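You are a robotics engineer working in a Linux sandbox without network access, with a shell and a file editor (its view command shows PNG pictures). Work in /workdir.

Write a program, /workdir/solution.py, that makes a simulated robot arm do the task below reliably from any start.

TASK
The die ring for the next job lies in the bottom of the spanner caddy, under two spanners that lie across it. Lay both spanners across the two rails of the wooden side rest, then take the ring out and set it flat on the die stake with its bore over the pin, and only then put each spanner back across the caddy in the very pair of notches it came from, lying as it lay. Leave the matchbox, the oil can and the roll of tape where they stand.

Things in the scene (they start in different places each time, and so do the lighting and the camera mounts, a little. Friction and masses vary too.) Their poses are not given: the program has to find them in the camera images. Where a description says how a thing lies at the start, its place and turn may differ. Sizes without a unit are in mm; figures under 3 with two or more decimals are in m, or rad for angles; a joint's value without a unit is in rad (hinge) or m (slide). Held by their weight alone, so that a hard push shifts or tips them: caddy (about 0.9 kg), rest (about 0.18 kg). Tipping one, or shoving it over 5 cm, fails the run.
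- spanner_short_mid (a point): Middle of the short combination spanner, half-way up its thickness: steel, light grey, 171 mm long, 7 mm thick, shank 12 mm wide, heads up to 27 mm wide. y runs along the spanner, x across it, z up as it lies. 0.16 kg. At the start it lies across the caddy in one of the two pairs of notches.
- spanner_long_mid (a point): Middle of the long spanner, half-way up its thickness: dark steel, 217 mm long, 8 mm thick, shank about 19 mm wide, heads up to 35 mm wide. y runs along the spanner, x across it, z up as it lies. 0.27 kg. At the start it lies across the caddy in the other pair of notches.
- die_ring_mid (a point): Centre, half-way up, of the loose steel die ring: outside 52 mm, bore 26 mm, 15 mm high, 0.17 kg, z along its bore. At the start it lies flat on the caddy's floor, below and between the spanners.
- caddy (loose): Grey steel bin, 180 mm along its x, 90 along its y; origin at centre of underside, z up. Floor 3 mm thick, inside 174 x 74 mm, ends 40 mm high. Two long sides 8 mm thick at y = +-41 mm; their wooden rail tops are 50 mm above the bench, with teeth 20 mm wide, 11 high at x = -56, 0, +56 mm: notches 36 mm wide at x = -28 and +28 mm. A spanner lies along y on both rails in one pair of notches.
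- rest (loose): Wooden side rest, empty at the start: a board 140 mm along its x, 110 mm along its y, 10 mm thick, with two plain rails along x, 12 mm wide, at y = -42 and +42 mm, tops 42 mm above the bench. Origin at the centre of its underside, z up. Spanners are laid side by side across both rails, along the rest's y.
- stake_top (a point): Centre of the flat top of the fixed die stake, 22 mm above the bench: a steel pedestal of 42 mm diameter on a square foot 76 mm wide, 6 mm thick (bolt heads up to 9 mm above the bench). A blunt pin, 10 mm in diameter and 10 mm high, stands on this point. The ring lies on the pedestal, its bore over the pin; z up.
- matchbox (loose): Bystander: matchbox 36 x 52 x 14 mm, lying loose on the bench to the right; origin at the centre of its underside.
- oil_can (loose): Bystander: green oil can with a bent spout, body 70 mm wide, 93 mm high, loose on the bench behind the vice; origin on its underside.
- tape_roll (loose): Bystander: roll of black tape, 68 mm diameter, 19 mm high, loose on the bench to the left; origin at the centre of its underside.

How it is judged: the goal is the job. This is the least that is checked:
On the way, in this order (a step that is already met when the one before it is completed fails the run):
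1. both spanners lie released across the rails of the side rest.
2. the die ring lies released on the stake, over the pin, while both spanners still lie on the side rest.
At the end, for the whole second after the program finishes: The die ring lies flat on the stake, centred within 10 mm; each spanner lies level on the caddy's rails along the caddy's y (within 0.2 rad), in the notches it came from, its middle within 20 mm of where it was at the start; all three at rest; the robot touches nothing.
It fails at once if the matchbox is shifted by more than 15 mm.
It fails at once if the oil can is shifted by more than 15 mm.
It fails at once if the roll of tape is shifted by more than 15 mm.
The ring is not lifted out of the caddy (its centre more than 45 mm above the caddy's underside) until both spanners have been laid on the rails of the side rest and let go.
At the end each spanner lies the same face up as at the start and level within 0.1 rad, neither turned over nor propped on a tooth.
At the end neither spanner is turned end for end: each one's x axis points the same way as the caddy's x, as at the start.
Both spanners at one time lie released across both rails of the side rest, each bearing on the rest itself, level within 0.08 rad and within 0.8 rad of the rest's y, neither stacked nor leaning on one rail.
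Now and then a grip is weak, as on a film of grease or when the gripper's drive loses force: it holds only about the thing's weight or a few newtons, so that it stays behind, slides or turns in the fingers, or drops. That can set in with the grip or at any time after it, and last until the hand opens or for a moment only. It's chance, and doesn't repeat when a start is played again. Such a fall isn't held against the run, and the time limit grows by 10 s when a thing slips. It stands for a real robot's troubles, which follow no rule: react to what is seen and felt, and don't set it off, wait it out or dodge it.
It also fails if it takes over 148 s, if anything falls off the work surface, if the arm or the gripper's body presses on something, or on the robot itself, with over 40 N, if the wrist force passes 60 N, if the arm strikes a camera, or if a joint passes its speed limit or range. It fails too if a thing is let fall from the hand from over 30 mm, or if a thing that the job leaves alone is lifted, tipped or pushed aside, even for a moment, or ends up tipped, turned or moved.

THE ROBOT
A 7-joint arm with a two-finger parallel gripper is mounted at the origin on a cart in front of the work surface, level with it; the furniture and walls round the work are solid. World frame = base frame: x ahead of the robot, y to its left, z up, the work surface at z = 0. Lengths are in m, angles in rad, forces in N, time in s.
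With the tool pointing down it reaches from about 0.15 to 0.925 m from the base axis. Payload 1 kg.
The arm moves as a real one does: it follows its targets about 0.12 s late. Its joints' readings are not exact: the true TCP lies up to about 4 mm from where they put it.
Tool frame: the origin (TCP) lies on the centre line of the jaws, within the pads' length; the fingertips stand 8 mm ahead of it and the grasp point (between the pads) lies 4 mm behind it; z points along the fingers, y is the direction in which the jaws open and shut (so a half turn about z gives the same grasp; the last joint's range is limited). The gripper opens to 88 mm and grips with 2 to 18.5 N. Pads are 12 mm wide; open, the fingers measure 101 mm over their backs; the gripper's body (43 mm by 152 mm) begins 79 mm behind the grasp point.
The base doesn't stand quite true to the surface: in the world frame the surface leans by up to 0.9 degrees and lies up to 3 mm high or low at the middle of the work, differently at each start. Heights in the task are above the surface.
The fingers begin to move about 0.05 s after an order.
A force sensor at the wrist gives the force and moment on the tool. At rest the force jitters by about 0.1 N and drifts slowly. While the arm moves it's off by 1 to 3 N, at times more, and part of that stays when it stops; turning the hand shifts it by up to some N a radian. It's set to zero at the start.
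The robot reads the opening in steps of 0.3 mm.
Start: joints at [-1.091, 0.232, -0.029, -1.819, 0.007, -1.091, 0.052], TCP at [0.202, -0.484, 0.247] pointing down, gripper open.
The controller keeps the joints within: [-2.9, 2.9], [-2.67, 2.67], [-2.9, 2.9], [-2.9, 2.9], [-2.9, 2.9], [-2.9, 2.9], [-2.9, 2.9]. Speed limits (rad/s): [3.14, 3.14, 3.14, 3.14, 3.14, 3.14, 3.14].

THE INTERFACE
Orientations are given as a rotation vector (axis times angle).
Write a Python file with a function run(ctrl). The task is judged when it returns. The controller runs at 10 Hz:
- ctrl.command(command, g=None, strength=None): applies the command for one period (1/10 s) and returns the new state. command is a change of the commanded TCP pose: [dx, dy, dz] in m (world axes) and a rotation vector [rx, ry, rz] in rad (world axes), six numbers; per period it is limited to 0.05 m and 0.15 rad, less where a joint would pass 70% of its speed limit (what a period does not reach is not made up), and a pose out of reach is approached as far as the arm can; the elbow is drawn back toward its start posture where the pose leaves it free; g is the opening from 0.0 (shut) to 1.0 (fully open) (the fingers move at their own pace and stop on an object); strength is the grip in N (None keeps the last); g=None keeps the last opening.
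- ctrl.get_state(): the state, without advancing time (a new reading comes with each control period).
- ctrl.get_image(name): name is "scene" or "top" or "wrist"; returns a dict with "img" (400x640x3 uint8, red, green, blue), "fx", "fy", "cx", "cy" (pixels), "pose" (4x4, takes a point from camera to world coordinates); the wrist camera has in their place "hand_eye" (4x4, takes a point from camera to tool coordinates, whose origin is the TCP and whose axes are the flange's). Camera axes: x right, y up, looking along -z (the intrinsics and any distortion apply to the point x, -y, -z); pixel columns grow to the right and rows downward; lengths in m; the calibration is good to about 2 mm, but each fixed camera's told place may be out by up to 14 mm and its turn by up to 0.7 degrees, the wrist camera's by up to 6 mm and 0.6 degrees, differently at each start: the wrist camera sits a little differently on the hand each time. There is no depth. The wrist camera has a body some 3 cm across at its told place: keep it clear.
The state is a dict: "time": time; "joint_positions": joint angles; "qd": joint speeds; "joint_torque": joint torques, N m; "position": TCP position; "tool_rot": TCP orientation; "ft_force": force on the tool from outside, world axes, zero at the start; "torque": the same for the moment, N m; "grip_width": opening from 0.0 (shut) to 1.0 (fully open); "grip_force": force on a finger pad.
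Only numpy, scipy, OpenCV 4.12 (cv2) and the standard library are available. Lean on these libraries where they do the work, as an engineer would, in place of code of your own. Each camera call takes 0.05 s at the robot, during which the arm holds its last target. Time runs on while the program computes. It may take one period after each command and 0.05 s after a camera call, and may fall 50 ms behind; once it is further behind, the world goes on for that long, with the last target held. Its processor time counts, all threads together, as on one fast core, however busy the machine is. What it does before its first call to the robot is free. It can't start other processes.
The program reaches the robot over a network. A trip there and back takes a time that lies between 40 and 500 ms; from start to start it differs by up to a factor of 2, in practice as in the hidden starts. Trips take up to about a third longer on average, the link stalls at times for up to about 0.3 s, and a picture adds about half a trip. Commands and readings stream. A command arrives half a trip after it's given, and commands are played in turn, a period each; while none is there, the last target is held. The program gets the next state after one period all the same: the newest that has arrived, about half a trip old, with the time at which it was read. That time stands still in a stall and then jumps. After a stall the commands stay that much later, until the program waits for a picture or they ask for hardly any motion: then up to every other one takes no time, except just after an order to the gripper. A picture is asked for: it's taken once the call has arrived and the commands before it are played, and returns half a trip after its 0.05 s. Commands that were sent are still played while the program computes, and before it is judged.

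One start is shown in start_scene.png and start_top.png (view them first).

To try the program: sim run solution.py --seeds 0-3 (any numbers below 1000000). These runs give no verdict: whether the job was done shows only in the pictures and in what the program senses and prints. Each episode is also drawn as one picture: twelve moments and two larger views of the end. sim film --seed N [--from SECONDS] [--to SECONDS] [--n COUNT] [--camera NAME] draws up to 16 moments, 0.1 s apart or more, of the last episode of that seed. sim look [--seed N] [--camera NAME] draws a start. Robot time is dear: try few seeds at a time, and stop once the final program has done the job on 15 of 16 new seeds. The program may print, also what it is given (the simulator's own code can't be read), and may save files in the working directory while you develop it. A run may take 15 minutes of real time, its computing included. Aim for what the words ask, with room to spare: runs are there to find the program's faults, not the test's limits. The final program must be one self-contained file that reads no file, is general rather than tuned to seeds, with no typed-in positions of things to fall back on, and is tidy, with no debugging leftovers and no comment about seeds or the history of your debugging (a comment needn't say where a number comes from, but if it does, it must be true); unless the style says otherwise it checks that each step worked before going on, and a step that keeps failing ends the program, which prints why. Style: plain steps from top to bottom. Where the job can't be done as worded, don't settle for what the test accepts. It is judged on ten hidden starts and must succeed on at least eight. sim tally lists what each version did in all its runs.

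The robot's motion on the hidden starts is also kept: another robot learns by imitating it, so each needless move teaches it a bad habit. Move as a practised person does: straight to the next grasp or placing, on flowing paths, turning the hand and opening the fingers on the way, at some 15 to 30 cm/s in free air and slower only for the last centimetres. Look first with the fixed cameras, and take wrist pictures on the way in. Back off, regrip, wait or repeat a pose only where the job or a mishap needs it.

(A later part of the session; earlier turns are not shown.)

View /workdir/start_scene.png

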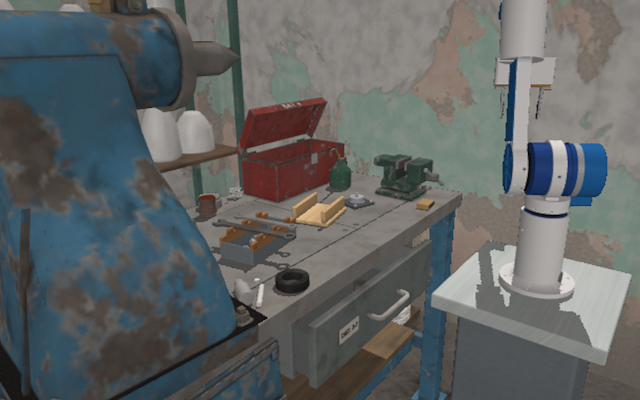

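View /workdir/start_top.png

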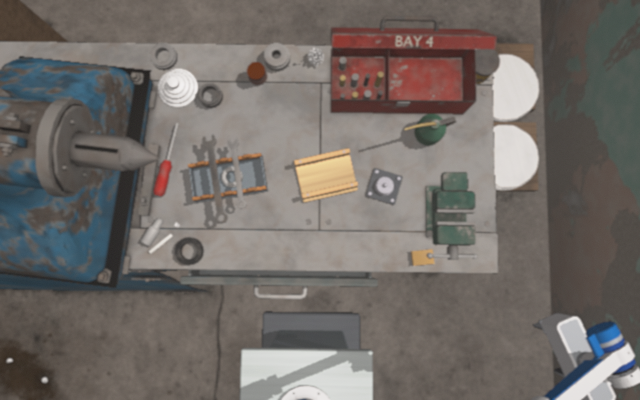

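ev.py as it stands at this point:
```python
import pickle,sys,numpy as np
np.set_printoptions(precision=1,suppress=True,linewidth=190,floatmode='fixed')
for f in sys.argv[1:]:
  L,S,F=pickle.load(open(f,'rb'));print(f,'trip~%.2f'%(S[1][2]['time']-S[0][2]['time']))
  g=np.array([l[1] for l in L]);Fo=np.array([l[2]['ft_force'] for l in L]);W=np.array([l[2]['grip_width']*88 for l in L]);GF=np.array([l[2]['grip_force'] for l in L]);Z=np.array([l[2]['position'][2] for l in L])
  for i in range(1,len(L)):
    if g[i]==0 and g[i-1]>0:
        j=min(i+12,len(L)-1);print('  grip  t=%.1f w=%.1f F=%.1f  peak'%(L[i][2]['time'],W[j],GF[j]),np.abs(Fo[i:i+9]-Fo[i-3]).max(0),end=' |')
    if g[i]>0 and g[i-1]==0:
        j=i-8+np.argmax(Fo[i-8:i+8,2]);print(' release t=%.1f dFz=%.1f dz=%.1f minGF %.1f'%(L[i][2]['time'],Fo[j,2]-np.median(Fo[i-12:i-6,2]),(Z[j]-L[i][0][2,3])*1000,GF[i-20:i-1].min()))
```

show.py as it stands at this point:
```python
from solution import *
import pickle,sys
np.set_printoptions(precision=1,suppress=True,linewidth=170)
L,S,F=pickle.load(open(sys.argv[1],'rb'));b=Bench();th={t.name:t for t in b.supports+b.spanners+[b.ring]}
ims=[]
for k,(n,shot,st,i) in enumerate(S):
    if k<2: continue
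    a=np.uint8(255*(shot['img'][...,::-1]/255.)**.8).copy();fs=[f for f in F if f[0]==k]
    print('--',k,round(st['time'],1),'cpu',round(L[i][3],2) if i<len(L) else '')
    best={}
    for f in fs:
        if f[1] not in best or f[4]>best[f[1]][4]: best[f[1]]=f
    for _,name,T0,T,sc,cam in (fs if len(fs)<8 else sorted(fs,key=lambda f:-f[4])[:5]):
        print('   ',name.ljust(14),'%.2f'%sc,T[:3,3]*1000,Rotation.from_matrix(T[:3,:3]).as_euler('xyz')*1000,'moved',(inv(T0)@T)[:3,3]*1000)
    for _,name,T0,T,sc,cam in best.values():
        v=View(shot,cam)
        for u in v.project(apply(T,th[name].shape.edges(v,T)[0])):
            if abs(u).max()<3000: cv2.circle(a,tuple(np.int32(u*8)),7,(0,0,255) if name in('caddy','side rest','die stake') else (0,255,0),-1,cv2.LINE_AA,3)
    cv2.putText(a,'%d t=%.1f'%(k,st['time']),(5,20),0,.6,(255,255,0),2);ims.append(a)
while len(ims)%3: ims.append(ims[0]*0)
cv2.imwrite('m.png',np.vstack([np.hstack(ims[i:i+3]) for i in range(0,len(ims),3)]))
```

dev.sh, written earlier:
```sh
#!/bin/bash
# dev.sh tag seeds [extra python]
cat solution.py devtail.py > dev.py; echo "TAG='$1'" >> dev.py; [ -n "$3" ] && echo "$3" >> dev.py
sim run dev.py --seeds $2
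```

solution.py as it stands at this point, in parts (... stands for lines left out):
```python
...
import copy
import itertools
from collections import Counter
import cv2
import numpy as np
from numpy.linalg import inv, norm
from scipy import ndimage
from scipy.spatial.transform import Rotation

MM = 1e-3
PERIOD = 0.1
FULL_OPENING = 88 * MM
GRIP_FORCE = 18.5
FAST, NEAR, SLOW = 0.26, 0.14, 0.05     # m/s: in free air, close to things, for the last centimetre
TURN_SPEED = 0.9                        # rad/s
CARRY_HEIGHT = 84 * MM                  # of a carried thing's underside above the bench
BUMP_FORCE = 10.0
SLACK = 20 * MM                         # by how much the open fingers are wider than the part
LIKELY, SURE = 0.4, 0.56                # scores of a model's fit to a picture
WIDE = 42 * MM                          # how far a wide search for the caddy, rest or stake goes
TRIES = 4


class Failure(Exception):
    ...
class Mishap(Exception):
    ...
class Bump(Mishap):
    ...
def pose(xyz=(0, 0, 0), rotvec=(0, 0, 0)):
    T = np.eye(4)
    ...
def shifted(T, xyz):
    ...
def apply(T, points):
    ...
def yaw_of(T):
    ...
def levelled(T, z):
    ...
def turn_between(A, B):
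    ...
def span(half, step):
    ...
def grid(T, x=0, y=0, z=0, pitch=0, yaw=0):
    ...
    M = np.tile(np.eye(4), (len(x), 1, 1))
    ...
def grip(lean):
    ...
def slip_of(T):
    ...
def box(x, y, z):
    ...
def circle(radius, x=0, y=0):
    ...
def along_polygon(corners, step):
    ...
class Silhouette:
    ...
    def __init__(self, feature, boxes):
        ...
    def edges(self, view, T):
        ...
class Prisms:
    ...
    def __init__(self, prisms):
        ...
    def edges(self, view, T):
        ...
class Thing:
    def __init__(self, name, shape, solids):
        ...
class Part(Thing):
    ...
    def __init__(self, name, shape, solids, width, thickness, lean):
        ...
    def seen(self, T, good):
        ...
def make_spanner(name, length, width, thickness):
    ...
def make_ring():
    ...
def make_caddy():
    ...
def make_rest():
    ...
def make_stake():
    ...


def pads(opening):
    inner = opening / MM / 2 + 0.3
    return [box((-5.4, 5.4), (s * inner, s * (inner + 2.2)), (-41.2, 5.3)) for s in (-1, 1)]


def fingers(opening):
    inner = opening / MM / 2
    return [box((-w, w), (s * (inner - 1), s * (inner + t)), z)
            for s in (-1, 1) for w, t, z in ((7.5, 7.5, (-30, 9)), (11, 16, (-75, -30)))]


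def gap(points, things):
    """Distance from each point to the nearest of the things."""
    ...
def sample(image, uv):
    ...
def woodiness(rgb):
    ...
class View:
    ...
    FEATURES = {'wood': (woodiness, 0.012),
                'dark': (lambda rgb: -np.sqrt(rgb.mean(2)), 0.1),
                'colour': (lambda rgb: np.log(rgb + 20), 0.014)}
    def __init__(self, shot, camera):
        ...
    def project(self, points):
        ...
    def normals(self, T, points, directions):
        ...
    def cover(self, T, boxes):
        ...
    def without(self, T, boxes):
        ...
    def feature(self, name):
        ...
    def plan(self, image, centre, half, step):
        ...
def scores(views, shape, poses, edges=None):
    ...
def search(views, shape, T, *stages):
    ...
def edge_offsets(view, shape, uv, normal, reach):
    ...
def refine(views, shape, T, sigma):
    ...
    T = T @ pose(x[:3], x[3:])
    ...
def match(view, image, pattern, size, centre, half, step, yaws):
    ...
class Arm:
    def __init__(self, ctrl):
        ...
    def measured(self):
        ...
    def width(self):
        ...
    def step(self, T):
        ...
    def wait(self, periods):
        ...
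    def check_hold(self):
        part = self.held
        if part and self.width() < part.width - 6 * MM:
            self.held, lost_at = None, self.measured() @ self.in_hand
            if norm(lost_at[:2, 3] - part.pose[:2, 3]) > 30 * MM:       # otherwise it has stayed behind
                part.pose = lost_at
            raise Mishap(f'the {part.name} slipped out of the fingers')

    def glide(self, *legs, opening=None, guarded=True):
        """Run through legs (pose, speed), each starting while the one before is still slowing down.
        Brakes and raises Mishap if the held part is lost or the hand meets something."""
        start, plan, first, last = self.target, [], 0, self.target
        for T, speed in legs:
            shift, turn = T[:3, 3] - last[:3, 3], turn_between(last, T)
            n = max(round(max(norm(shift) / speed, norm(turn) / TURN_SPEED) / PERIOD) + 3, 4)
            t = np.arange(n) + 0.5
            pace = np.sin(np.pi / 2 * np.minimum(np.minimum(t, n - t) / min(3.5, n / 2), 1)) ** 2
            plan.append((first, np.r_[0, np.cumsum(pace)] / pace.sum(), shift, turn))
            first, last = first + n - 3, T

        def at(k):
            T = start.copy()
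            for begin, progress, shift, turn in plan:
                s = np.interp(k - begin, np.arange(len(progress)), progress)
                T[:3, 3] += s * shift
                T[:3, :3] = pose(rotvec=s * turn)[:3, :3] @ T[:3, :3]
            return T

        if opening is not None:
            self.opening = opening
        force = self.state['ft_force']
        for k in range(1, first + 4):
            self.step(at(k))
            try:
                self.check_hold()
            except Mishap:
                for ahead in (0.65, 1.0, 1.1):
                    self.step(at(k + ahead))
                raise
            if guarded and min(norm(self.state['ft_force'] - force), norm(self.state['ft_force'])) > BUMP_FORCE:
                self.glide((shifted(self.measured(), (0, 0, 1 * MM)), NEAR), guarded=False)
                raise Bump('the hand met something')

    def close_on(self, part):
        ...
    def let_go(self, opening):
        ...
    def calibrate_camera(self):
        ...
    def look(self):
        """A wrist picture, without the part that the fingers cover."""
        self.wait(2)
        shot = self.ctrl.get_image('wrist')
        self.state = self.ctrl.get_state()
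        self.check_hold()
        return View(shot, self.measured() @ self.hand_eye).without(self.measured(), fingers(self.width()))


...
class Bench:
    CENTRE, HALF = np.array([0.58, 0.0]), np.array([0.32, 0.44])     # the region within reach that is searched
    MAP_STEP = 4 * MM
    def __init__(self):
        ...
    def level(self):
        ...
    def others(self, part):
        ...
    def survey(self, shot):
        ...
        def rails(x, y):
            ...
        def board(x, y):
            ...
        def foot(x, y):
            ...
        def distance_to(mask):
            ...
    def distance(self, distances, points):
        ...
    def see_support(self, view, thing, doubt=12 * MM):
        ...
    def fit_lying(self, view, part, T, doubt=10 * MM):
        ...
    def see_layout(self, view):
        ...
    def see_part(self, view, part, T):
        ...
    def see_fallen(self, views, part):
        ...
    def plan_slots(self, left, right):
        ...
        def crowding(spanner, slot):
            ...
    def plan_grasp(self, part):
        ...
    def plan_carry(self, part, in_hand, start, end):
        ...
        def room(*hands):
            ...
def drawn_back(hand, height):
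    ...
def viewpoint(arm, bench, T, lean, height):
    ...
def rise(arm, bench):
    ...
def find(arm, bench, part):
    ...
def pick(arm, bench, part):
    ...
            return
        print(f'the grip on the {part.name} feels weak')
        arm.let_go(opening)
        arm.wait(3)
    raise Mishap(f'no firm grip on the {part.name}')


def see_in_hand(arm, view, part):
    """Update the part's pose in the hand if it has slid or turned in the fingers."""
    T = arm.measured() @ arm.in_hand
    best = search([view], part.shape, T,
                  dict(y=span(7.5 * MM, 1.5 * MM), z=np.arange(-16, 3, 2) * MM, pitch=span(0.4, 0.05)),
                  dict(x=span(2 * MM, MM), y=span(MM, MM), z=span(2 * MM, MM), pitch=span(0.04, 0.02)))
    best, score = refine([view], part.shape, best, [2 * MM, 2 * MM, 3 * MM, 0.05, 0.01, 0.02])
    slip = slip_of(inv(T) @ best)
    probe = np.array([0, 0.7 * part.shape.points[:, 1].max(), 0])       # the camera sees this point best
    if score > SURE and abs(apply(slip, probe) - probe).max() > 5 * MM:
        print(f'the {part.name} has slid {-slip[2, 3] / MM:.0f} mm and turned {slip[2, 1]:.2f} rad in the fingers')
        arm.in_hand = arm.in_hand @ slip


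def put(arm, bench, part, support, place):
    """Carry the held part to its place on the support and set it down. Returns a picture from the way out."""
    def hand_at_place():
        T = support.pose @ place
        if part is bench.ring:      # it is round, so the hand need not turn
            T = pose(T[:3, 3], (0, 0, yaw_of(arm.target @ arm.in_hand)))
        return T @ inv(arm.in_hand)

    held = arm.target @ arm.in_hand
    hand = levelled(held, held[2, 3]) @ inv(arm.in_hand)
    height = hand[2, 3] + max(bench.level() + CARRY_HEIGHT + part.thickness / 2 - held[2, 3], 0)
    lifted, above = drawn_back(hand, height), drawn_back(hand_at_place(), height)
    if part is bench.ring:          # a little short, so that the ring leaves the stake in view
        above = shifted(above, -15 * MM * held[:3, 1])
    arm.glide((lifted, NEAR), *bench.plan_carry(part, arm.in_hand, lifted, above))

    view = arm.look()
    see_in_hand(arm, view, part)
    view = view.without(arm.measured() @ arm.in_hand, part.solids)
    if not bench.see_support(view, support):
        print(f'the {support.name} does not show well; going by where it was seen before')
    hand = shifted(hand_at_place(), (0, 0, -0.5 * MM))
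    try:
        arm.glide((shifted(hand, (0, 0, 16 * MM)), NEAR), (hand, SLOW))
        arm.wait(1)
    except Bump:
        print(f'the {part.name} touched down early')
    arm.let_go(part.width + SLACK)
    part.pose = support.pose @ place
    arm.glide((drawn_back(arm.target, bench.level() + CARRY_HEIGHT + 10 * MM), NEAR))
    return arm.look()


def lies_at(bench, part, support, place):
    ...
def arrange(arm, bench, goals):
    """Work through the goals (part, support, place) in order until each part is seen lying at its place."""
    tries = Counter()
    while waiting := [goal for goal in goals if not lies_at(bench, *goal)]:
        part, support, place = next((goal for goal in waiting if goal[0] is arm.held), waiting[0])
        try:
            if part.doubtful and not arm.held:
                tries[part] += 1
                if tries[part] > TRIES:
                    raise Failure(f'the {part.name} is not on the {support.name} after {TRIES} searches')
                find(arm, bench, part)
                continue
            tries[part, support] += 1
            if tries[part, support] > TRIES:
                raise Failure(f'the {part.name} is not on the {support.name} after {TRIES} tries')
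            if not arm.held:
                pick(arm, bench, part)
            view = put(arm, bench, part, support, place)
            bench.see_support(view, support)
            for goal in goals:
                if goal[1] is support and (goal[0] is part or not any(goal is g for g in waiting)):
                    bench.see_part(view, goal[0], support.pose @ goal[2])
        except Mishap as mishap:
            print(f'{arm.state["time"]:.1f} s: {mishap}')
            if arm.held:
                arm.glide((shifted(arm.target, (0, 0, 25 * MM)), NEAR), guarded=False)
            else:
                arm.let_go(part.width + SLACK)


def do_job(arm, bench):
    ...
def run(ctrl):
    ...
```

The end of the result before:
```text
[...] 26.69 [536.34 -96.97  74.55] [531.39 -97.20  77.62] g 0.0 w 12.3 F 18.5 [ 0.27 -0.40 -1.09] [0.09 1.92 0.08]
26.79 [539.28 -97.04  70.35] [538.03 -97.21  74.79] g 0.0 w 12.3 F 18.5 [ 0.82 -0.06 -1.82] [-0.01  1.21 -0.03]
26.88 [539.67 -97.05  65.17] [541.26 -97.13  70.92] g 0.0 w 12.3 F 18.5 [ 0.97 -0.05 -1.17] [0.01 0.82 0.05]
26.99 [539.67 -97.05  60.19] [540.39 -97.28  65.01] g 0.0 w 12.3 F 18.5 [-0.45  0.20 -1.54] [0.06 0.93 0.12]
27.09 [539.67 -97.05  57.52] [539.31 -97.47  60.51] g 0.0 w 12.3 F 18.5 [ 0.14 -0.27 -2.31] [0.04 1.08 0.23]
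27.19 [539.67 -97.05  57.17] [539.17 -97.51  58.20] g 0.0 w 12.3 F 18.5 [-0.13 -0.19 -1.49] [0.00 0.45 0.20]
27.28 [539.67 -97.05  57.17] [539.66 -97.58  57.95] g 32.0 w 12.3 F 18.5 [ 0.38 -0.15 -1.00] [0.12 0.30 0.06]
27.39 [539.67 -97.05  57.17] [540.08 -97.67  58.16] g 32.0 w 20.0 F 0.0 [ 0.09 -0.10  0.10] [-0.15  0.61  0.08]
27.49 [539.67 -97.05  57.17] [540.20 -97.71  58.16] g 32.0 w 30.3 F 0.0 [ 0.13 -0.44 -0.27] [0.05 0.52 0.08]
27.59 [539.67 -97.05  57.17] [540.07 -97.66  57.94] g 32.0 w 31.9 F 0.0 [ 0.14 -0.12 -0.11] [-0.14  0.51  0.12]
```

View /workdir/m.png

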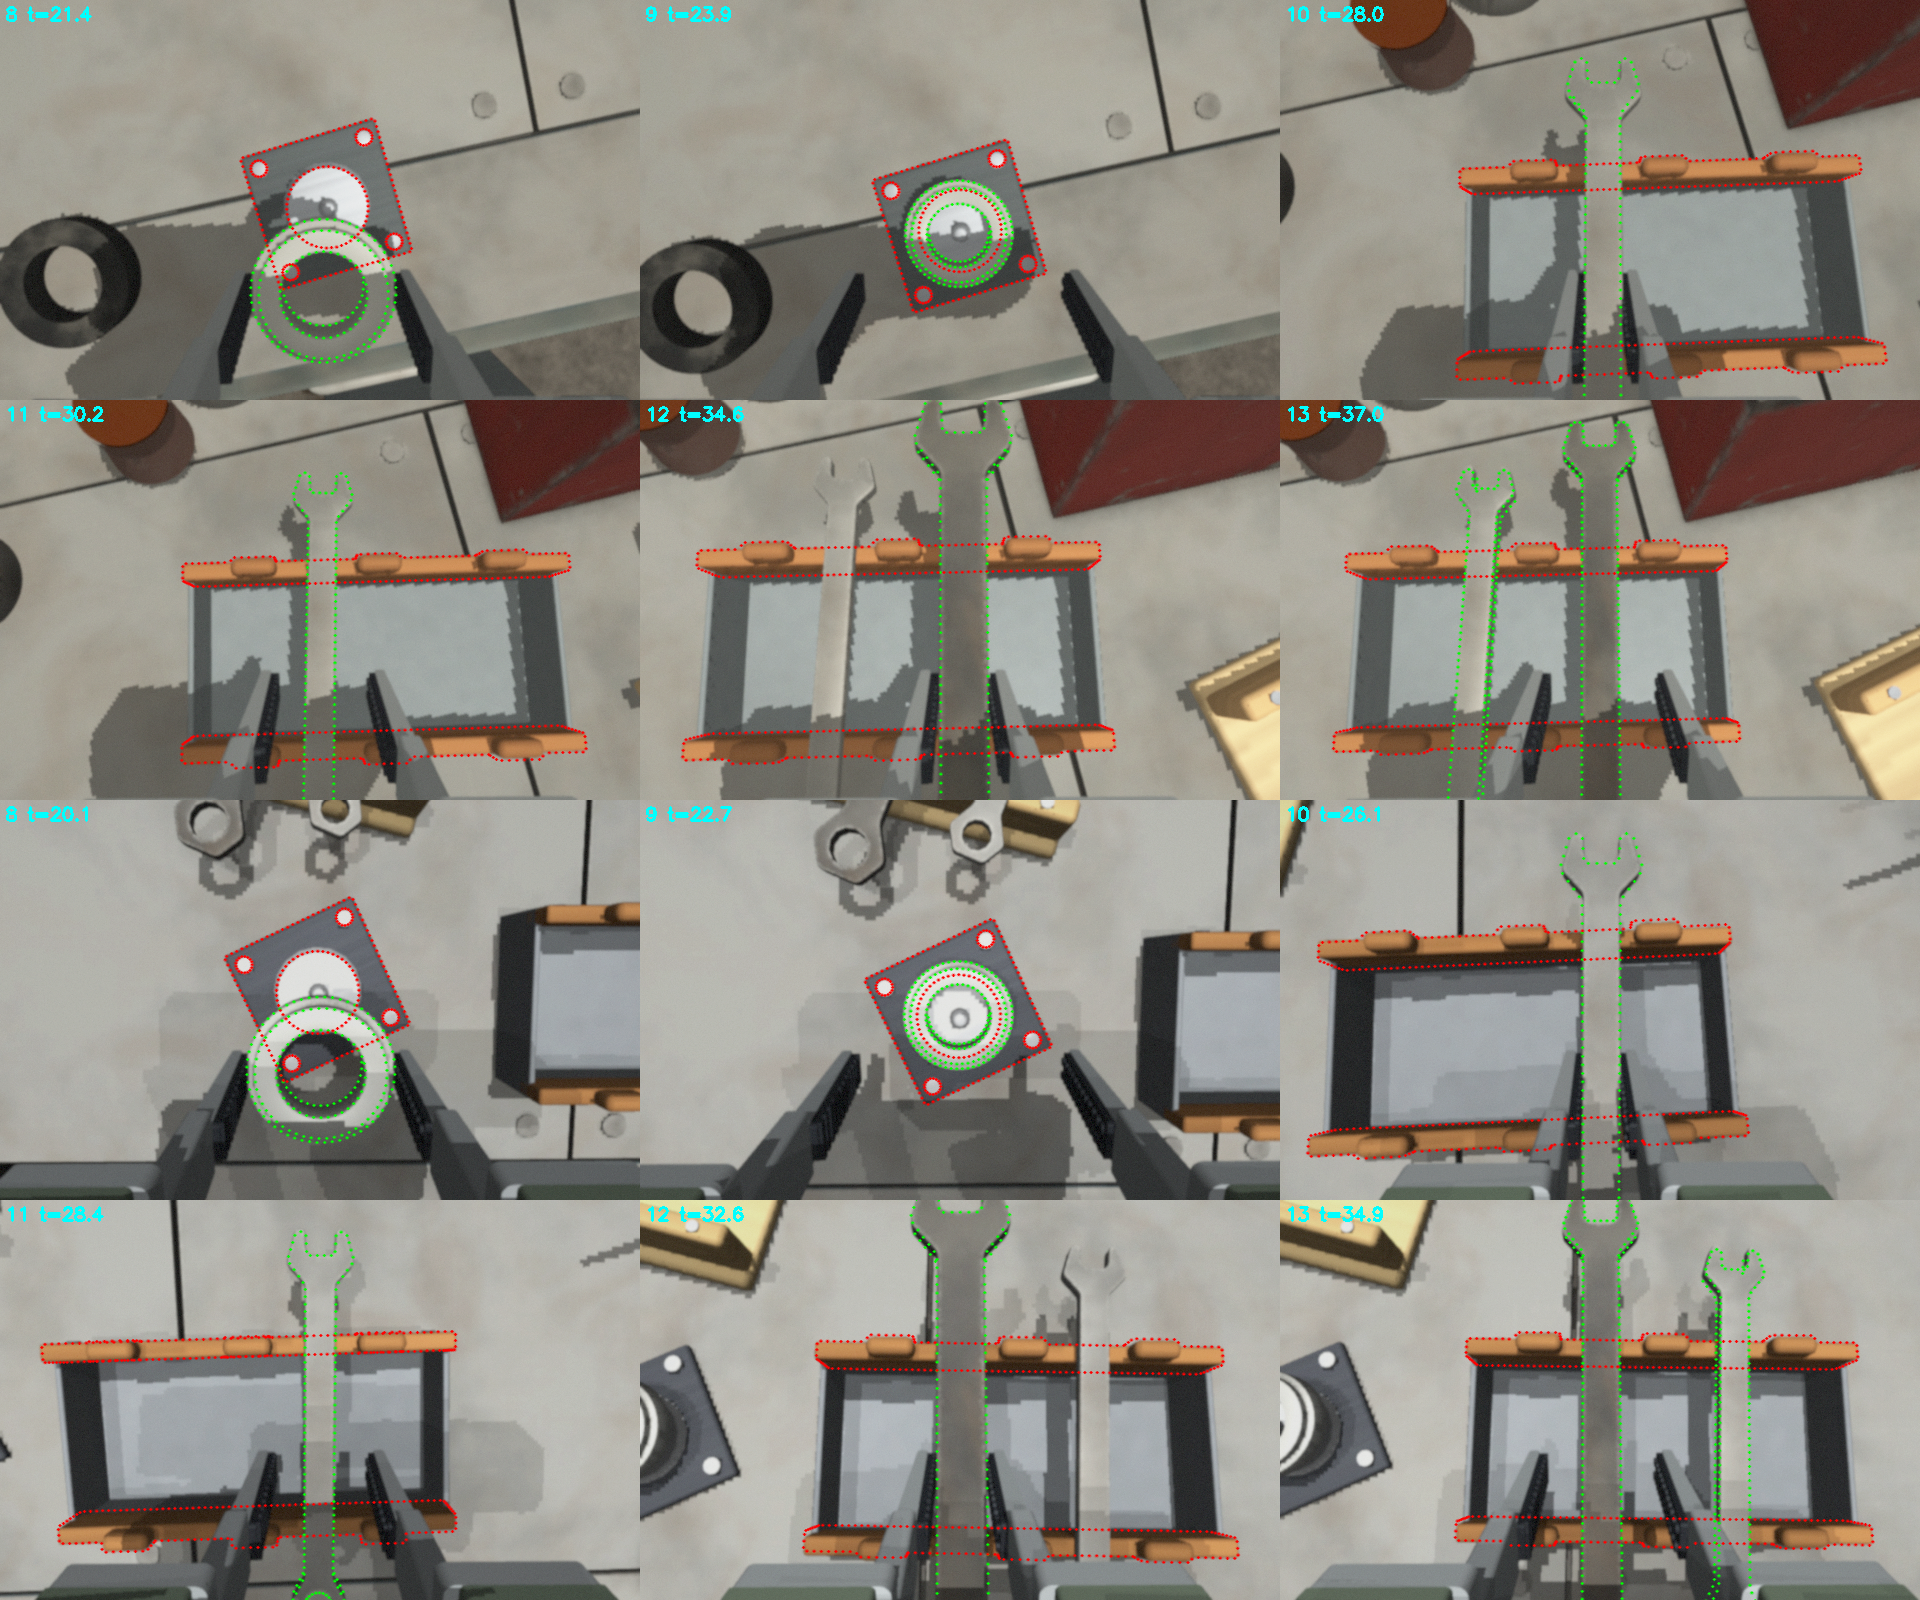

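```bash
cd /workdir; python3 - <<'E'
s=open('solution.py').read()
def rep(a,b):
    global s
    assert s.count(a)==1,(s.count(a),a); s=s.replace(a,b)
def between(a,b,new):
    global s
    i=s.index(a);j=s.index(b,i) if b else len(s); s=s[:i]+new+s[j:]
between("def see_in_hand(","def put(",'''def sits_well(arm, view, part):
    """Whether the held part shows where it was gripped, and has not slid down or turned in the fingers."""
    T = arm.measured() @ arm.in_hand
    stays = search([view], part.shape, T, dict(x=span(2 * MM, MM), y=span(3 * MM, 0.5 * MM)))
    slips = search([view], part.shape, stays, dict(y=span(3 * MM, MM), z=np.arange(-16, 1, 2) * MM),
                   dict(z=span(2 * MM, MM), pitch=span(0.2, 0.025)))
    stays, slips = scores([view], part.shape, np.array([stays, slips]))
    return stays > max(SURE, slips - 0.1)


''')
rep("""    see_in_hand(arm, view, part)
""","""    speed = SLOW
    if not sits_well(arm, view, part):
        print(f'the {part.name} seems to have shifted in the fingers; feeling for the {support.name}')
        speed = CREEP
""")
rep("arm.glide((shifted(hand, (0, 0, 16 * MM)), NEAR), (hand, SLOW))","arm.glide((shifted(hand, (0, 0, 16 * MM)), NEAR), (hand, speed), limit=TOUCH_FORCE)")
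rep("""        arm.wait(1)
    except Bump:
        print(f'the {part.name} touched down early')""","""        arm.wait(1)
    except Bump:
        print(f'the {part.name} touched down early')""")
rep("BUMP_FORCE = 10.0\n","BUMP_FORCE, TOUCH_FORCE = 10.0, 6.0     # N: that stop a move, and that stop a setting down\n")
rep("CARRY_HEIGHT =","CREEP = 0.012                           # m/s, when feeling for a support\nCARRY_HEIGHT =")
rep("opening=None, guarded=True):","opening=None, limit=BUMP_FORCE):")
rep("if guarded and min(norm(self.state['ft_force'] - force), norm(self.state['ft_force'])) > BUMP_FORCE:","if norm(self.state['ft_force'] - force) > limit and norm(self.state['ft_force']) > limit / 2:")
s=s.replace("guarded=False","limit=np.inf")
rep("""def fingers(opening):
    inner = opening / MM / 2
    return [box(""","""def gripper(opening):
    inner = opening / MM / 2
    body = box((-23, 23), (-76, 76), (-100, -79))
    return [body] + [box(""")
rep("""            for s in (-1, 1) for w, t, z""","""                     for s in (-1, 1) for w, t, z""")
rep("fingers(self.width())","gripper(self.width())")
rep("without the part that the fingers cover","without the part that the gripper covers")
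open('solution.py','w').write(s)
E
cat > t14.py <<'E'
from solution import *
import pickle,glob
b=Bench();th={t.name:t for t in b.spanners+[b.ring]}
for f in sorted(glob.glob('d/r_[abc]_*')):
    L,S,F=pickle.load(open(f,'rb'));o=[]
    for k,x in {x[0]:x for x in F if x[1] in th and x[3][2,3]>.065}.items():
        st=S[k][2];H=pose(st['position'],st['tool_rot']);view=View(S[k][1],x[5]).without(H,gripper(st['grip_width']*.088));part=th[x[1]]
        # nominal pose from the grip geometry
        if '_c_' in f:
            if part is b.ring: continue
            T=H@inv(grip(.42)@pose((0,0,.0055)))
        else: T=x[2]
        r=[]
        for dz,dp in((0,0),(.008,0),(0,.2)):
            stays = search([view], part.shape, T@pose((0,0,dz),(dp,0,0)), dict(x=span(2 * MM, MM), y=span(3 * MM, 0.5 * MM)))
            slips = search([view], part.shape, stays, dict(y=span(3 * MM, MM), z=np.arange(-16, 1, 2) * MM),dict(z=span(2 * MM, MM), pitch=span(0.2, 0.025)))
            a,c=scores([view], part.shape, np.array([stays, slips]));r.append('%.2f/%+.2f'%(a,c-a))
        print(f[-11:-4],k,x[1][:5],*r)
E
python3 t14.py
./dev.sh d 3,4 '
def INJECT(s,g,st):
    k={1:12,3:10,5:14,7:13,9:11}.get(s.n)
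    if k and k<=s.since<k+2: return ((_ARM.held.width if _ARM.held else .02)+.005)/.088,st
    return g,st'
```

```text
047_243 3 short 0.74/+0.03 0.53/+0.12 0.48/+0.13
047_243 5 long  0.75/+0.04 0.59/+0.18 0.39/+0.33
047_243 8 die r 0.86/+0.01 0.53/+0.34 0.59/+0.28
047_243 10 long  0.75/+0.01 0.62/+0.16 0.51/+0.16
047_243 12 short 0.75/+0.02 0.67/+0.02 0.57/+0.07
734_184 3 long  0.85/+0.01 0.65/+0.21 0.47/+0.35
734_184 5 long  0.70/+0.02 0.68/+0.09 0.51/+0.17
734_184 7 short 0.70/+0.03 0.48/+0.25 0.39/+0.35
734_184 10 die r 0.77/+0.00 0.57/+0.20 0.58/+0.03
734_184 12 short 0.73/+0.02 0.56/+0.07 0.46/+0.16
734_184 14 long  0.71/+0.05 0.60/+0.12 0.44/+0.18
838_464 3 short 0.70/+0.02 0.61/+0.10 0.45/+0.24
838_464 5 long  0.83/+0.03 0.57/+0.28 0.46/+0.33
838_464 8 die r 0.84/+0.00 0.69/+0.16 0.63/+0.02
838_464 10 long  0.76/+0.01 0.59/+0.16 0.60/+0.08
838_464 12 short 0.63/+0.05 0.66/+0.01 0.53/+0.17
840_324 3 long  0.81/+0.01 0.62/+0.05 0.45/+0.18
840_324 5 short 0.70/+0.04 0.63/+0.09 0.55/+0.19
840_324 8 die r 0.49/+0.13 0.31/+0.30 0.45/+0.03
840_324 10 short 0.73/+0.01 0.61/+0.12 0.49/+0.28
840_324 12 long  0.71/+0.01 0.67/+0.04 0.55/+0.10
928_054 3 long  0.83/+0.00 0.53/+0.31 0.38/+0.44
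928_054 5 long  0.79/+0.05 0.45/+0.35 0.40/+0.40
928_054 7 short 0.71/+0.05 0.50/+0.19 0.42/+0.25
928_054 10 die r 0.86/+0.00 0.58/+0.12 0.56/+0.03
928_054 12 short 0.65/+0.08 0.58/+0.04 0.40/+0.19
928_054 14 long  0.80/+0.02 0.58/+0.15 0.47/+0.25
010_103 3 long  0.76/+0.00 0.62/+0.18 0.43/+0.36
010_103 5 short 0.72/+0.00 0.53/+0.20 0.53/+0.16
010_103 10 short 0.70/+0.04 0.54/+0.12 0.43/+0.26
010_103 12 long  0.74/+0.01 0.57/+0.18 0.48/+0.20
024_412 3 long  0.77/+0.00 0.51/+0.26 0.38/+0.29
024_412 5 short 0.69/+0.02 0.44/+0.27 0.37/+0.37
024_412 10 short 0.69/+0.01 0.64/+0.05 0.47/+0.25
024_412 12 long  0.73/+0.01 0.67/+0.07 0.47/+0.28
545_408 3 short 0.71/+0.06 0.45/+0.09 0.37/+0.35
545_408 5 long  0.80/+0.04 0.50/+0.15 0.43/+0.37
545_408 10 long  0.81/+0.00 0.67/+0.15 0.47/+0.34
545_408 12 short 0.68/+0.05 0.58/+0.13 0.54/+0.14
805_357 3 long  0.71/+0.04 0.49/+0.26 0.35/+0.27
805_357 5 short 0.71/+0.03 0.48/+0.28 0.42/+0.32
805_357 10 short 0.75/+0.00 0.67/+0.08 0.52/+0.24
805_357 12 long  0.81/+0.00 0.54/+0.28 0.44/+0.16
seed 3: ran (79.84 s, 8.6 s of it while the program computed)
  peaks (forces smoothed over 0.04 s; joint_speed as a share of its limit): {'wrist_N': 21.81, 'joint_speed': 0.53}
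  printed:
    5.9 s: the long spanner slipped out of the fingers
    the long spanner seems to have shifted in the fingers; feeling for the side rest
    the long spanner touched down early
    20.7 s: the short spanner slipped out of the fingers
    31.2 s: both spanners lie on the rest
    36.2 s: the die ring slipped out of the fingers
    the die ring seems to have shifted in the fingers; feeling for the die stake
    the die ring touched down early
    50.1 s: the ring lies on the stake
    54.6 s: the short spanner slipped out of the fingers
    the short spanner touched down early
    69.0 s: the long spanner slipped out of the fingers
    the long spanner touched down early
    78.4 s: both spanners are back in their notches
      die ring: 1.8 mm from its place
      short spanner: 0.6 mm from its place
      long spanner: 5.1 mm from its place
    /workdir/d/r_d_811_378.pkl
seed 4: ran (64.79 s, 6.53 s of it while the program computed)
  peaks (forces smoothed over 0.04 s; joint_speed as a share of its limit): {'wrist_N': 11.3, 'joint_speed': 0.36}
  printed:
    7.0 s: the long spanner slipped out of the fingers
    the long spanner touched down early
    19.7 s: the short spanner slipped out of the fingers
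    27.6 s: both spanners lie on the rest
    31.1 s: the die ring slipped out of the fingers
    38.5 s: the ring lies on the stake
    42.3 s: the short spanner slipped out of the fingers
    54.3 s: the long spanner slipped out of the fingers
    63.3 s: both spanners are back in their notches
      die ring: 0.8 mm from its place
      short spanner: 0.6 mm from its place
      long spanner: 2.3 mm from its place
    /workdir/d/r_d_100_199.pkl
seed 3 drawn, picture: /workdir/pics/film_14_3.png
seed 4 drawn, picture: /workdir/pics/film_14_4.png
2 run
```

```bash
cd /workdir; python3 ev.py d/r_d_*; python3 show.py d/r_d_811_378.pkl > o.txt; cat o.txt | cut -c1-100; python3 -c "
import cv2,numpy as np
a=cv2.imread('m.png');t=[a[i//3*400:i//3*400+400,i%3*640:i%3*640+640] for i in range(a.shape[0]//400*3)]
t=[cv2.resize(x,None,fx=.75,fy=.75,interpolation=cv2.INTER_AREA) for x in t];t+=[t[0]*0]*(-len(t)%4)
cv2.imwrite('m.png',np.vstack([np.hstack(t[i:i+4]) for i in range(0,len(t),4)]))"
```

View /workdir/m.png

```text
d/r_d_100_199.pkl trip~0.23
  grip  t=5.0 w=18.0 F=18.5  peak [1.5 1.5 3.3] | release t=6.2 dFz=0.6 dz=1.8 minGF 0.0
  grip  t=6.3 w=47.9 F=0.0  peak [1.7 1.3 3.0] | release t=7.0 dFz=3.1 dz=1.2 minGF 0.0
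  grip  t=12.0 w=16.6 F=18.5  peak [2.3 1.1 8.5] | release t=15.2 dFz=11.5 dz=-1.0 minGF 18.5
  grip  t=18.1 w=7.0 F=0.0  peak [0.4 0.9 2.8] | release t=19.1 dFz=1.1 dz=1.3 minGF 0.0
  grip  t=19.2 w=78.5 F=0.0  peak [1.5 1.0 2.4] | release t=19.9 dFz=3.0 dz=1.3 minGF 0.0
  grip  t=23.7 w=12.3 F=18.5  peak [0.7 1.3 2.7] | release t=26.4 dFz=3.5 dz=0.8 minGF 18.5
  grip  t=30.2 w=28.3 F=0.0  peak [ 1.6  2.1 13.3] | release t=31.2 dFz=13.9 dz=-38.1 minGF 0.0
  grip  t=33.5 w=50.5 F=18.5  peak [0.4 1.3 3.1] | release t=37.1 dFz=1.8 dz=3.7 minGF 18.5
  grip  t=40.4 w=12.3 F=18.5  peak [0.8 1.1 2.4] | release t=41.6 dFz=0.8 dz=1.6 minGF 0.0
  grip  t=41.8 w=67.5 F=0.0  peak [1.5 1.6 1.2] | release t=42.4 dFz=1.6 dz=1.6 minGF 0.0
  grip  t=47.0 w=12.3 F=18.5  peak [1.5 5.6 1.9] | release t=49.6 dFz=1.9 dz=0.4 minGF 18.5
  grip  t=52.6 w=22.9 F=0.0  peak [0.7 0.7 3.0] | release t=53.6 dFz=0.4 dz=2.4 minGF 0.0
  grip  t=53.8 w=81.1 F=0.0  peak [2.1 1.9 2.1] | release t=54.4 dFz=2.1 dz=2.4 minGF 0.0
  grip  t=59.5 w=18.0 F=18.5  peak [2.0 0.6 6.8] | release t=62.3 dFz=2.7 dz=3.2 minGF 18.5
d/r_d_811_378.pkl trip~0.20
  grip  t=4.1 w=21.9 F=0.0  peak [0.3 0.7 3.1] | release t=5.2 dFz=0.8 dz=2.6 minGF 0.0
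  grip  t=5.4 w=82.1 F=0.0  peak [0.7 1.0 2.9] | release t=6.0 dFz=3.1 dz=2.6 minGF 0.0
  grip  t=11.1 w=16.6 F=18.5  peak [2.2 1.2 6.9] | release t=15.7 dFz=11.0 dz=-1.0 minGF 18.5
  grip  t=19.1 w=8.0 F=0.0  peak [1.6 1.0 2.4] | release t=20.0 dFz=1.6 dz=2.2 minGF 0.0
  grip  t=20.2 w=76.8 F=0.0  peak [0.7 1.1 3.0] | release t=20.8 dFz=3.1 dz=2.2 minGF 0.0
  grip  t=26.7 w=12.3 F=18.5  peak [1.1 1.8 2.4] | release t=29.9 dFz=2.4 dz=21.6 minGF 18.5
  grip  t=34.2 w=50.5 F=18.5  peak [0.6 0.8 2.2] | release t=35.6 dFz=1.0 dz=0.8 minGF 0.0
  grip  t=35.8 w=87.1 F=0.0  peak [0.4 1.2 3.2] | release t=36.4 dFz=2.6 dz=0.8 minGF 0.0
  grip  t=41.5 w=50.9 F=18.5  peak [1.3 0.7 3.4] | release t=45.0 dFz=15.2 dz=-1.5 minGF 18.5
  grip  t=52.7 w=12.3 F=18.5  peak [1.7 1.0 2.9] | release t=54.0 dFz=0.6 dz=0.9 minGF 0.0
  grip  t=54.1 w=76.8 F=0.0  peak [1.0 1.0 3.7] | release t=54.8 dFz=2.4 dz=9.2 minGF 0.0
  grip  t=60.0 w=12.0 F=18.5  peak [1.6 0.5 3.4] | release t=63.9 dFz=10.7 dz=-1.0 minGF 18.5
  grip  t=67.2 w=18.6 F=0.1  peak [1.3 1.1 3.1] | release t=68.2 dFz=0.6 dz=-42.3 minGF 0.0
  grip  t=68.4 w=37.9 F=0.0  peak [1.5 1.0 2.8] | release t=69.1 dFz=3.1 dz=1.5 minGF 0.0
  grip  t=74.1 w=18.0 F=18.5  peak [0.7 0.8 3.1] | release t=77.3 dFz=23.7 dz=-1.1 minGF 18.5
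-- 2 2.8 cpu 0.32
    caddy          0.66 [ 570.  -150.7   -3.3] [    4.1     0.4 -1532.2] moved [-0.2  0.2 -0.3]
    long spanner   0.82 [ 567.1 -122.7   50.9] [    4.8     0.6 -1568.5] moved [-0.  -0.5  0.1]
    short spanner  0.73 [ 568.4 -179.4   50.2] [    4.      0.4 -1548.6] moved [-0.1 -0.4 -0. ]
    long spanner   0.30 [ 547.  -180.2   50.6] [    4.2     0.3 -1507.4] moved [ 0.8  0.1 -0. ]
    short spanner  0.52 [ 545.7 -121.3   50.2] [    4.1     0.6 -1575.7] moved [-0.4 -0.9  0.1]
-- 3 7.2 cpu 0.05
    die stake      0.91 [504.8  16.1  -6. ] [  2.3  -0.3 -76.3] moved [-0.3 -0.3  0.3]
-- 4 8.1 cpu 2.28
    long spanner   0.82 [544.7 -42.5   0.4] [  -21.5   -39.5 -1390.3] moved [ 0.2 -0.8 -0.3]
    long spanner   0.81 [544.9 -42.2   1.9] [  -40.4   -42.  -1392.9] moved [ 2.2  0.8 -6.4]
    long spanner   0.78 [542.2 -42.1   3.9] [  -26.1   -40.3 -1390.3] moved [ 3.   2.4 -9.7]
    long spanner   0.78 [543.1 -44.3  -7.5] [  130.8   -34.6 -1364.8] moved [ 0.6  2.9 -0.9]
    long spanner   0.77 [542.1 -43.5  -2.6] [  108.    -59.4 -1368. ] moved [ 2.5  2.5 -4.8]
-- 5 13.4 cpu 0.12
    side rest      0.66 [513.5 201.4  -5. ] [    1.5     0.4 -1784.1] moved [-0.5  0.4  1.3]
-- 6 16.9 cpu 0.07
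    side rest      0.64 [513.4 201.3  -4.2] [    0.6     0.6 -1783.8] moved [0.1 0.4 0.8]
    long spanner   0.80 [515.  209.8  41.8] [    0.7     0.6 -1776.5] moved [-0.1 -0.2 -0. ]
-- 7 22.1 cpu 0.13
    caddy          0.65 [ 570.1 -150.3   -6.1] [    6.5     0.9 -1531.4] moved [ 0.6  0.9 -2.8]
    die stake      0.93 [506.4  17.4  -5.5] [ -0.5  -0.9 -73. ] moved [ 0.5  0.4 -2.5]
-- 8 23.0 cpu 3.45
    short spanner  0.65 [ 547.8 -120.9   49.8] [    1.3   -58.6 -1606.2] moved [0.2 0.1 0.4]
    short spanner  0.64 [ 547.8 -121.1   49.2] [   11.2   -81.6 -1602.3] moved [-0.6 -0.9  1.8]
    short spanner  0.62 [ 546.6 -121.8   45.6] [   99.3  -101.  -1593.3] moved [-0.7  0.5  2. ]
    short spanner  0.45 [ 545.8 -130.8    1.2] [    8.8   -76.6 -1601.4] moved [-0.1 -0.4  0.8]
    short spanner  0.45 [ 545.8 -130.6    2. ] [   15.8   -75.5 -1600.2] moved [ 0.8 -0.9 -1.4]
-- 9 28.9 cpu 0.06
    side rest      0.59 [515.1 199.5  -3.4] [    3.4     1.2 -1785.4] moved [0.4 0.2 0.8]
-- 10 31.2 cpu 0.07
    side rest      0.61 [514.9 200.   -3.6] [    3.      2.6 -1782.6] moved [-0.4  0.1 -0.2]
    long spanner   0.82 [517.6 208.7  42.4] [    3.9     2.5 -1773.3] moved [0.2 0.9 0. ]
    short spanner  0.65 [508.  161.5  41.8] [    3.      2.6 -1781.9] moved [-0.1 -0.5  0. ]
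-- 11 33.1 cpu 0.19
    caddy          0.70 [ 569.7 -150.2   -3.3] [    2.2    -0.1 -1533.1] moved [-0.1  0.1 -0.2]
    die ring       0.81 [ 572.1 -142.8    7.3] [    3.8     0.3 -1532.1] moved [0.2 0.5 0. ]
-- 12 37.4 cpu 0.2
    die stake      0.91 [505.3  15.7  -5.8] [  0.7  -1.5 -77. ] moved [0.  0.2 2.7]
-- 13 38.4 cpu 0.86
    die ring       0.71 [511.6 -37.8  13.3] [  178.1   -23.2 -2735.6] moved [-0.2  0.  -1. ]
    die ring       0.69 [511.8 -39.3  12.4] [  268.4    23.5 -1125. ] moved [ 0.7 -0.1 -0.8]
    die ring       0.67 [509.9 -37.4  12.8] [   28.6   -49.  -1532.6] moved [-0.4  0.6 -1.4]
    die ring       0.67 [511.1 -37.3  17.7] [ -130.9   -16.2 -1929.5] moved [ 0.2  1.1 -1.4]
    die ring       0.67 [511.1 -37.3  17.7] [ -130.9   -16.2 -1929.5] moved [ 0.2  1.1 -1.4]
-- 14 43.2 cpu 0.13
    die stake      0.91 [505.8  16.2  -5.7] [  0.8  -1.4 -80.4] moved [ 0.5 -0.5  0.2]
-- 15 46.2 cpu 0.05
    die stake      0.71 [506.   16.4  -5.9] [ -1.   -1.4 -78. ] moved [ 0.1  0.3 -0.2]
    die ring       0.52 [507.3  17.2  23.7] [ -0.8  -1.4 -78. ] moved [ 0.3 -0.2  0.1]
-- 16 50.1 cpu 0.07
    die stake      0.72 [504.6  14.1  -5.3] [  0.4  -0.1 -77.7] moved [-0.2  0.5  0.6]
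    die ring       0.65 [505.3  14.7  23.9] [  0.7  -1.3 -80.4] moved [0.7 0.5 0. ]
-- 17 56.1 cpu 0.04
    die stake      0.77 [505.8  16.   -6. ] [ -0.2  -0.5 -78.4] moved [0.1 0.  2.4]
-- 18 56.9 cpu 1.88
    short spanner  0.83 [536.6  91.7   3.6] [  -31.6    13.1 -1542.9] moved [-0.8 -0.2 -1.6]
    short spanner  0.81 [535.8  90.5   6.4] [  -36.5    38.  -1541.8] moved [-1.6  2.7 -4.6]
    short spanner  0.80 [533.5  90.6   6.1] [   50.1    36.  -1572.5] moved [-2.8  3.8 -6.5]
    short spanner  0.77 [532.2  88.8  10.6] [  -14.7     8.4 -1549.7] moved [-3.8  3.6 -8.6]
    short spanner  0.75 [543.   91.3   4.5] [ -200.5   -10.5 -1470.2] moved [-1.2 -1.5 -3.1]
-- 19 62.6 cpu 0.1
    caddy          0.78 [ 569.9 -150.3   -3.3] [   -2.2    -0.7 -1524. ] moved [ 0.1 -0.2  0. ]
-- 20 64.9 cpu 0.08
    caddy          0.74 [ 569.6 -151.3   -3.3] [   -2.1     1.7 -1523.6] moved [-0.   0.2  0. ]
    short spanner  0.61 [ 567.5 -178.7   50.2] [   -2.1     1.6 -1549.5] moved [ 0.2 -1.1 -0. ]
-- 21 70.7 cpu 0.06
    die stake      0.75 [503.7  15.5  -3.5] [ -0.7   0.1 -83.1] moved [-0.   0.4 -0.6]
-- 22 71.6 cpu 1.91
    long spanner   0.82 [493.5 135.6  53.5] [  -15.6    55.2 -1667.8] moved [-0.8  0.4 -2.3]
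    long spanner   0.81 [494. 137.  47.] [   48.1    21.  -1679.9] moved [ 0.3 -0.8  1.3]
    long spanner   0.80 [495.7 137.   46.9] [    0.6    61.1 -1664.5] moved [ 0.7 -1.9  1.9]
    long spanner   0.73 [495.7 140.9  36.5] [  181.3    43.5 -1720.7] moved [ 1.1 -0.1  6.2]
    long spanner   0.69 [497.3 141.1  36. ] [  115.8    28.6 -1708. ] moved [ 2.4 -4.5  8.8]
-- 23 76.1 cpu 0.08
    caddy          0.60 [ 570.4 -150.4   -3.9] [    2.      1.6 -1519.2] moved [ 0.2  0.1 -0.6]
-- 24 78.4 cpu 
    caddy          0.58 [ 568.6 -151.5   -4.2] [    2.5     1.4 -1527. ] moved [-0.  -0.1 -0.3]
    short spanner  0.76 [ 566.9 -179.9   49.2] [    2.5     1.5 -1560.5] moved [-0.4 -0.4 -0. ]
    long spanner   0.81 [ 570.8 -122.6   49.9] [    3.2     1.5 -1562.5] moved [-0.1 -1.   0.1]
```

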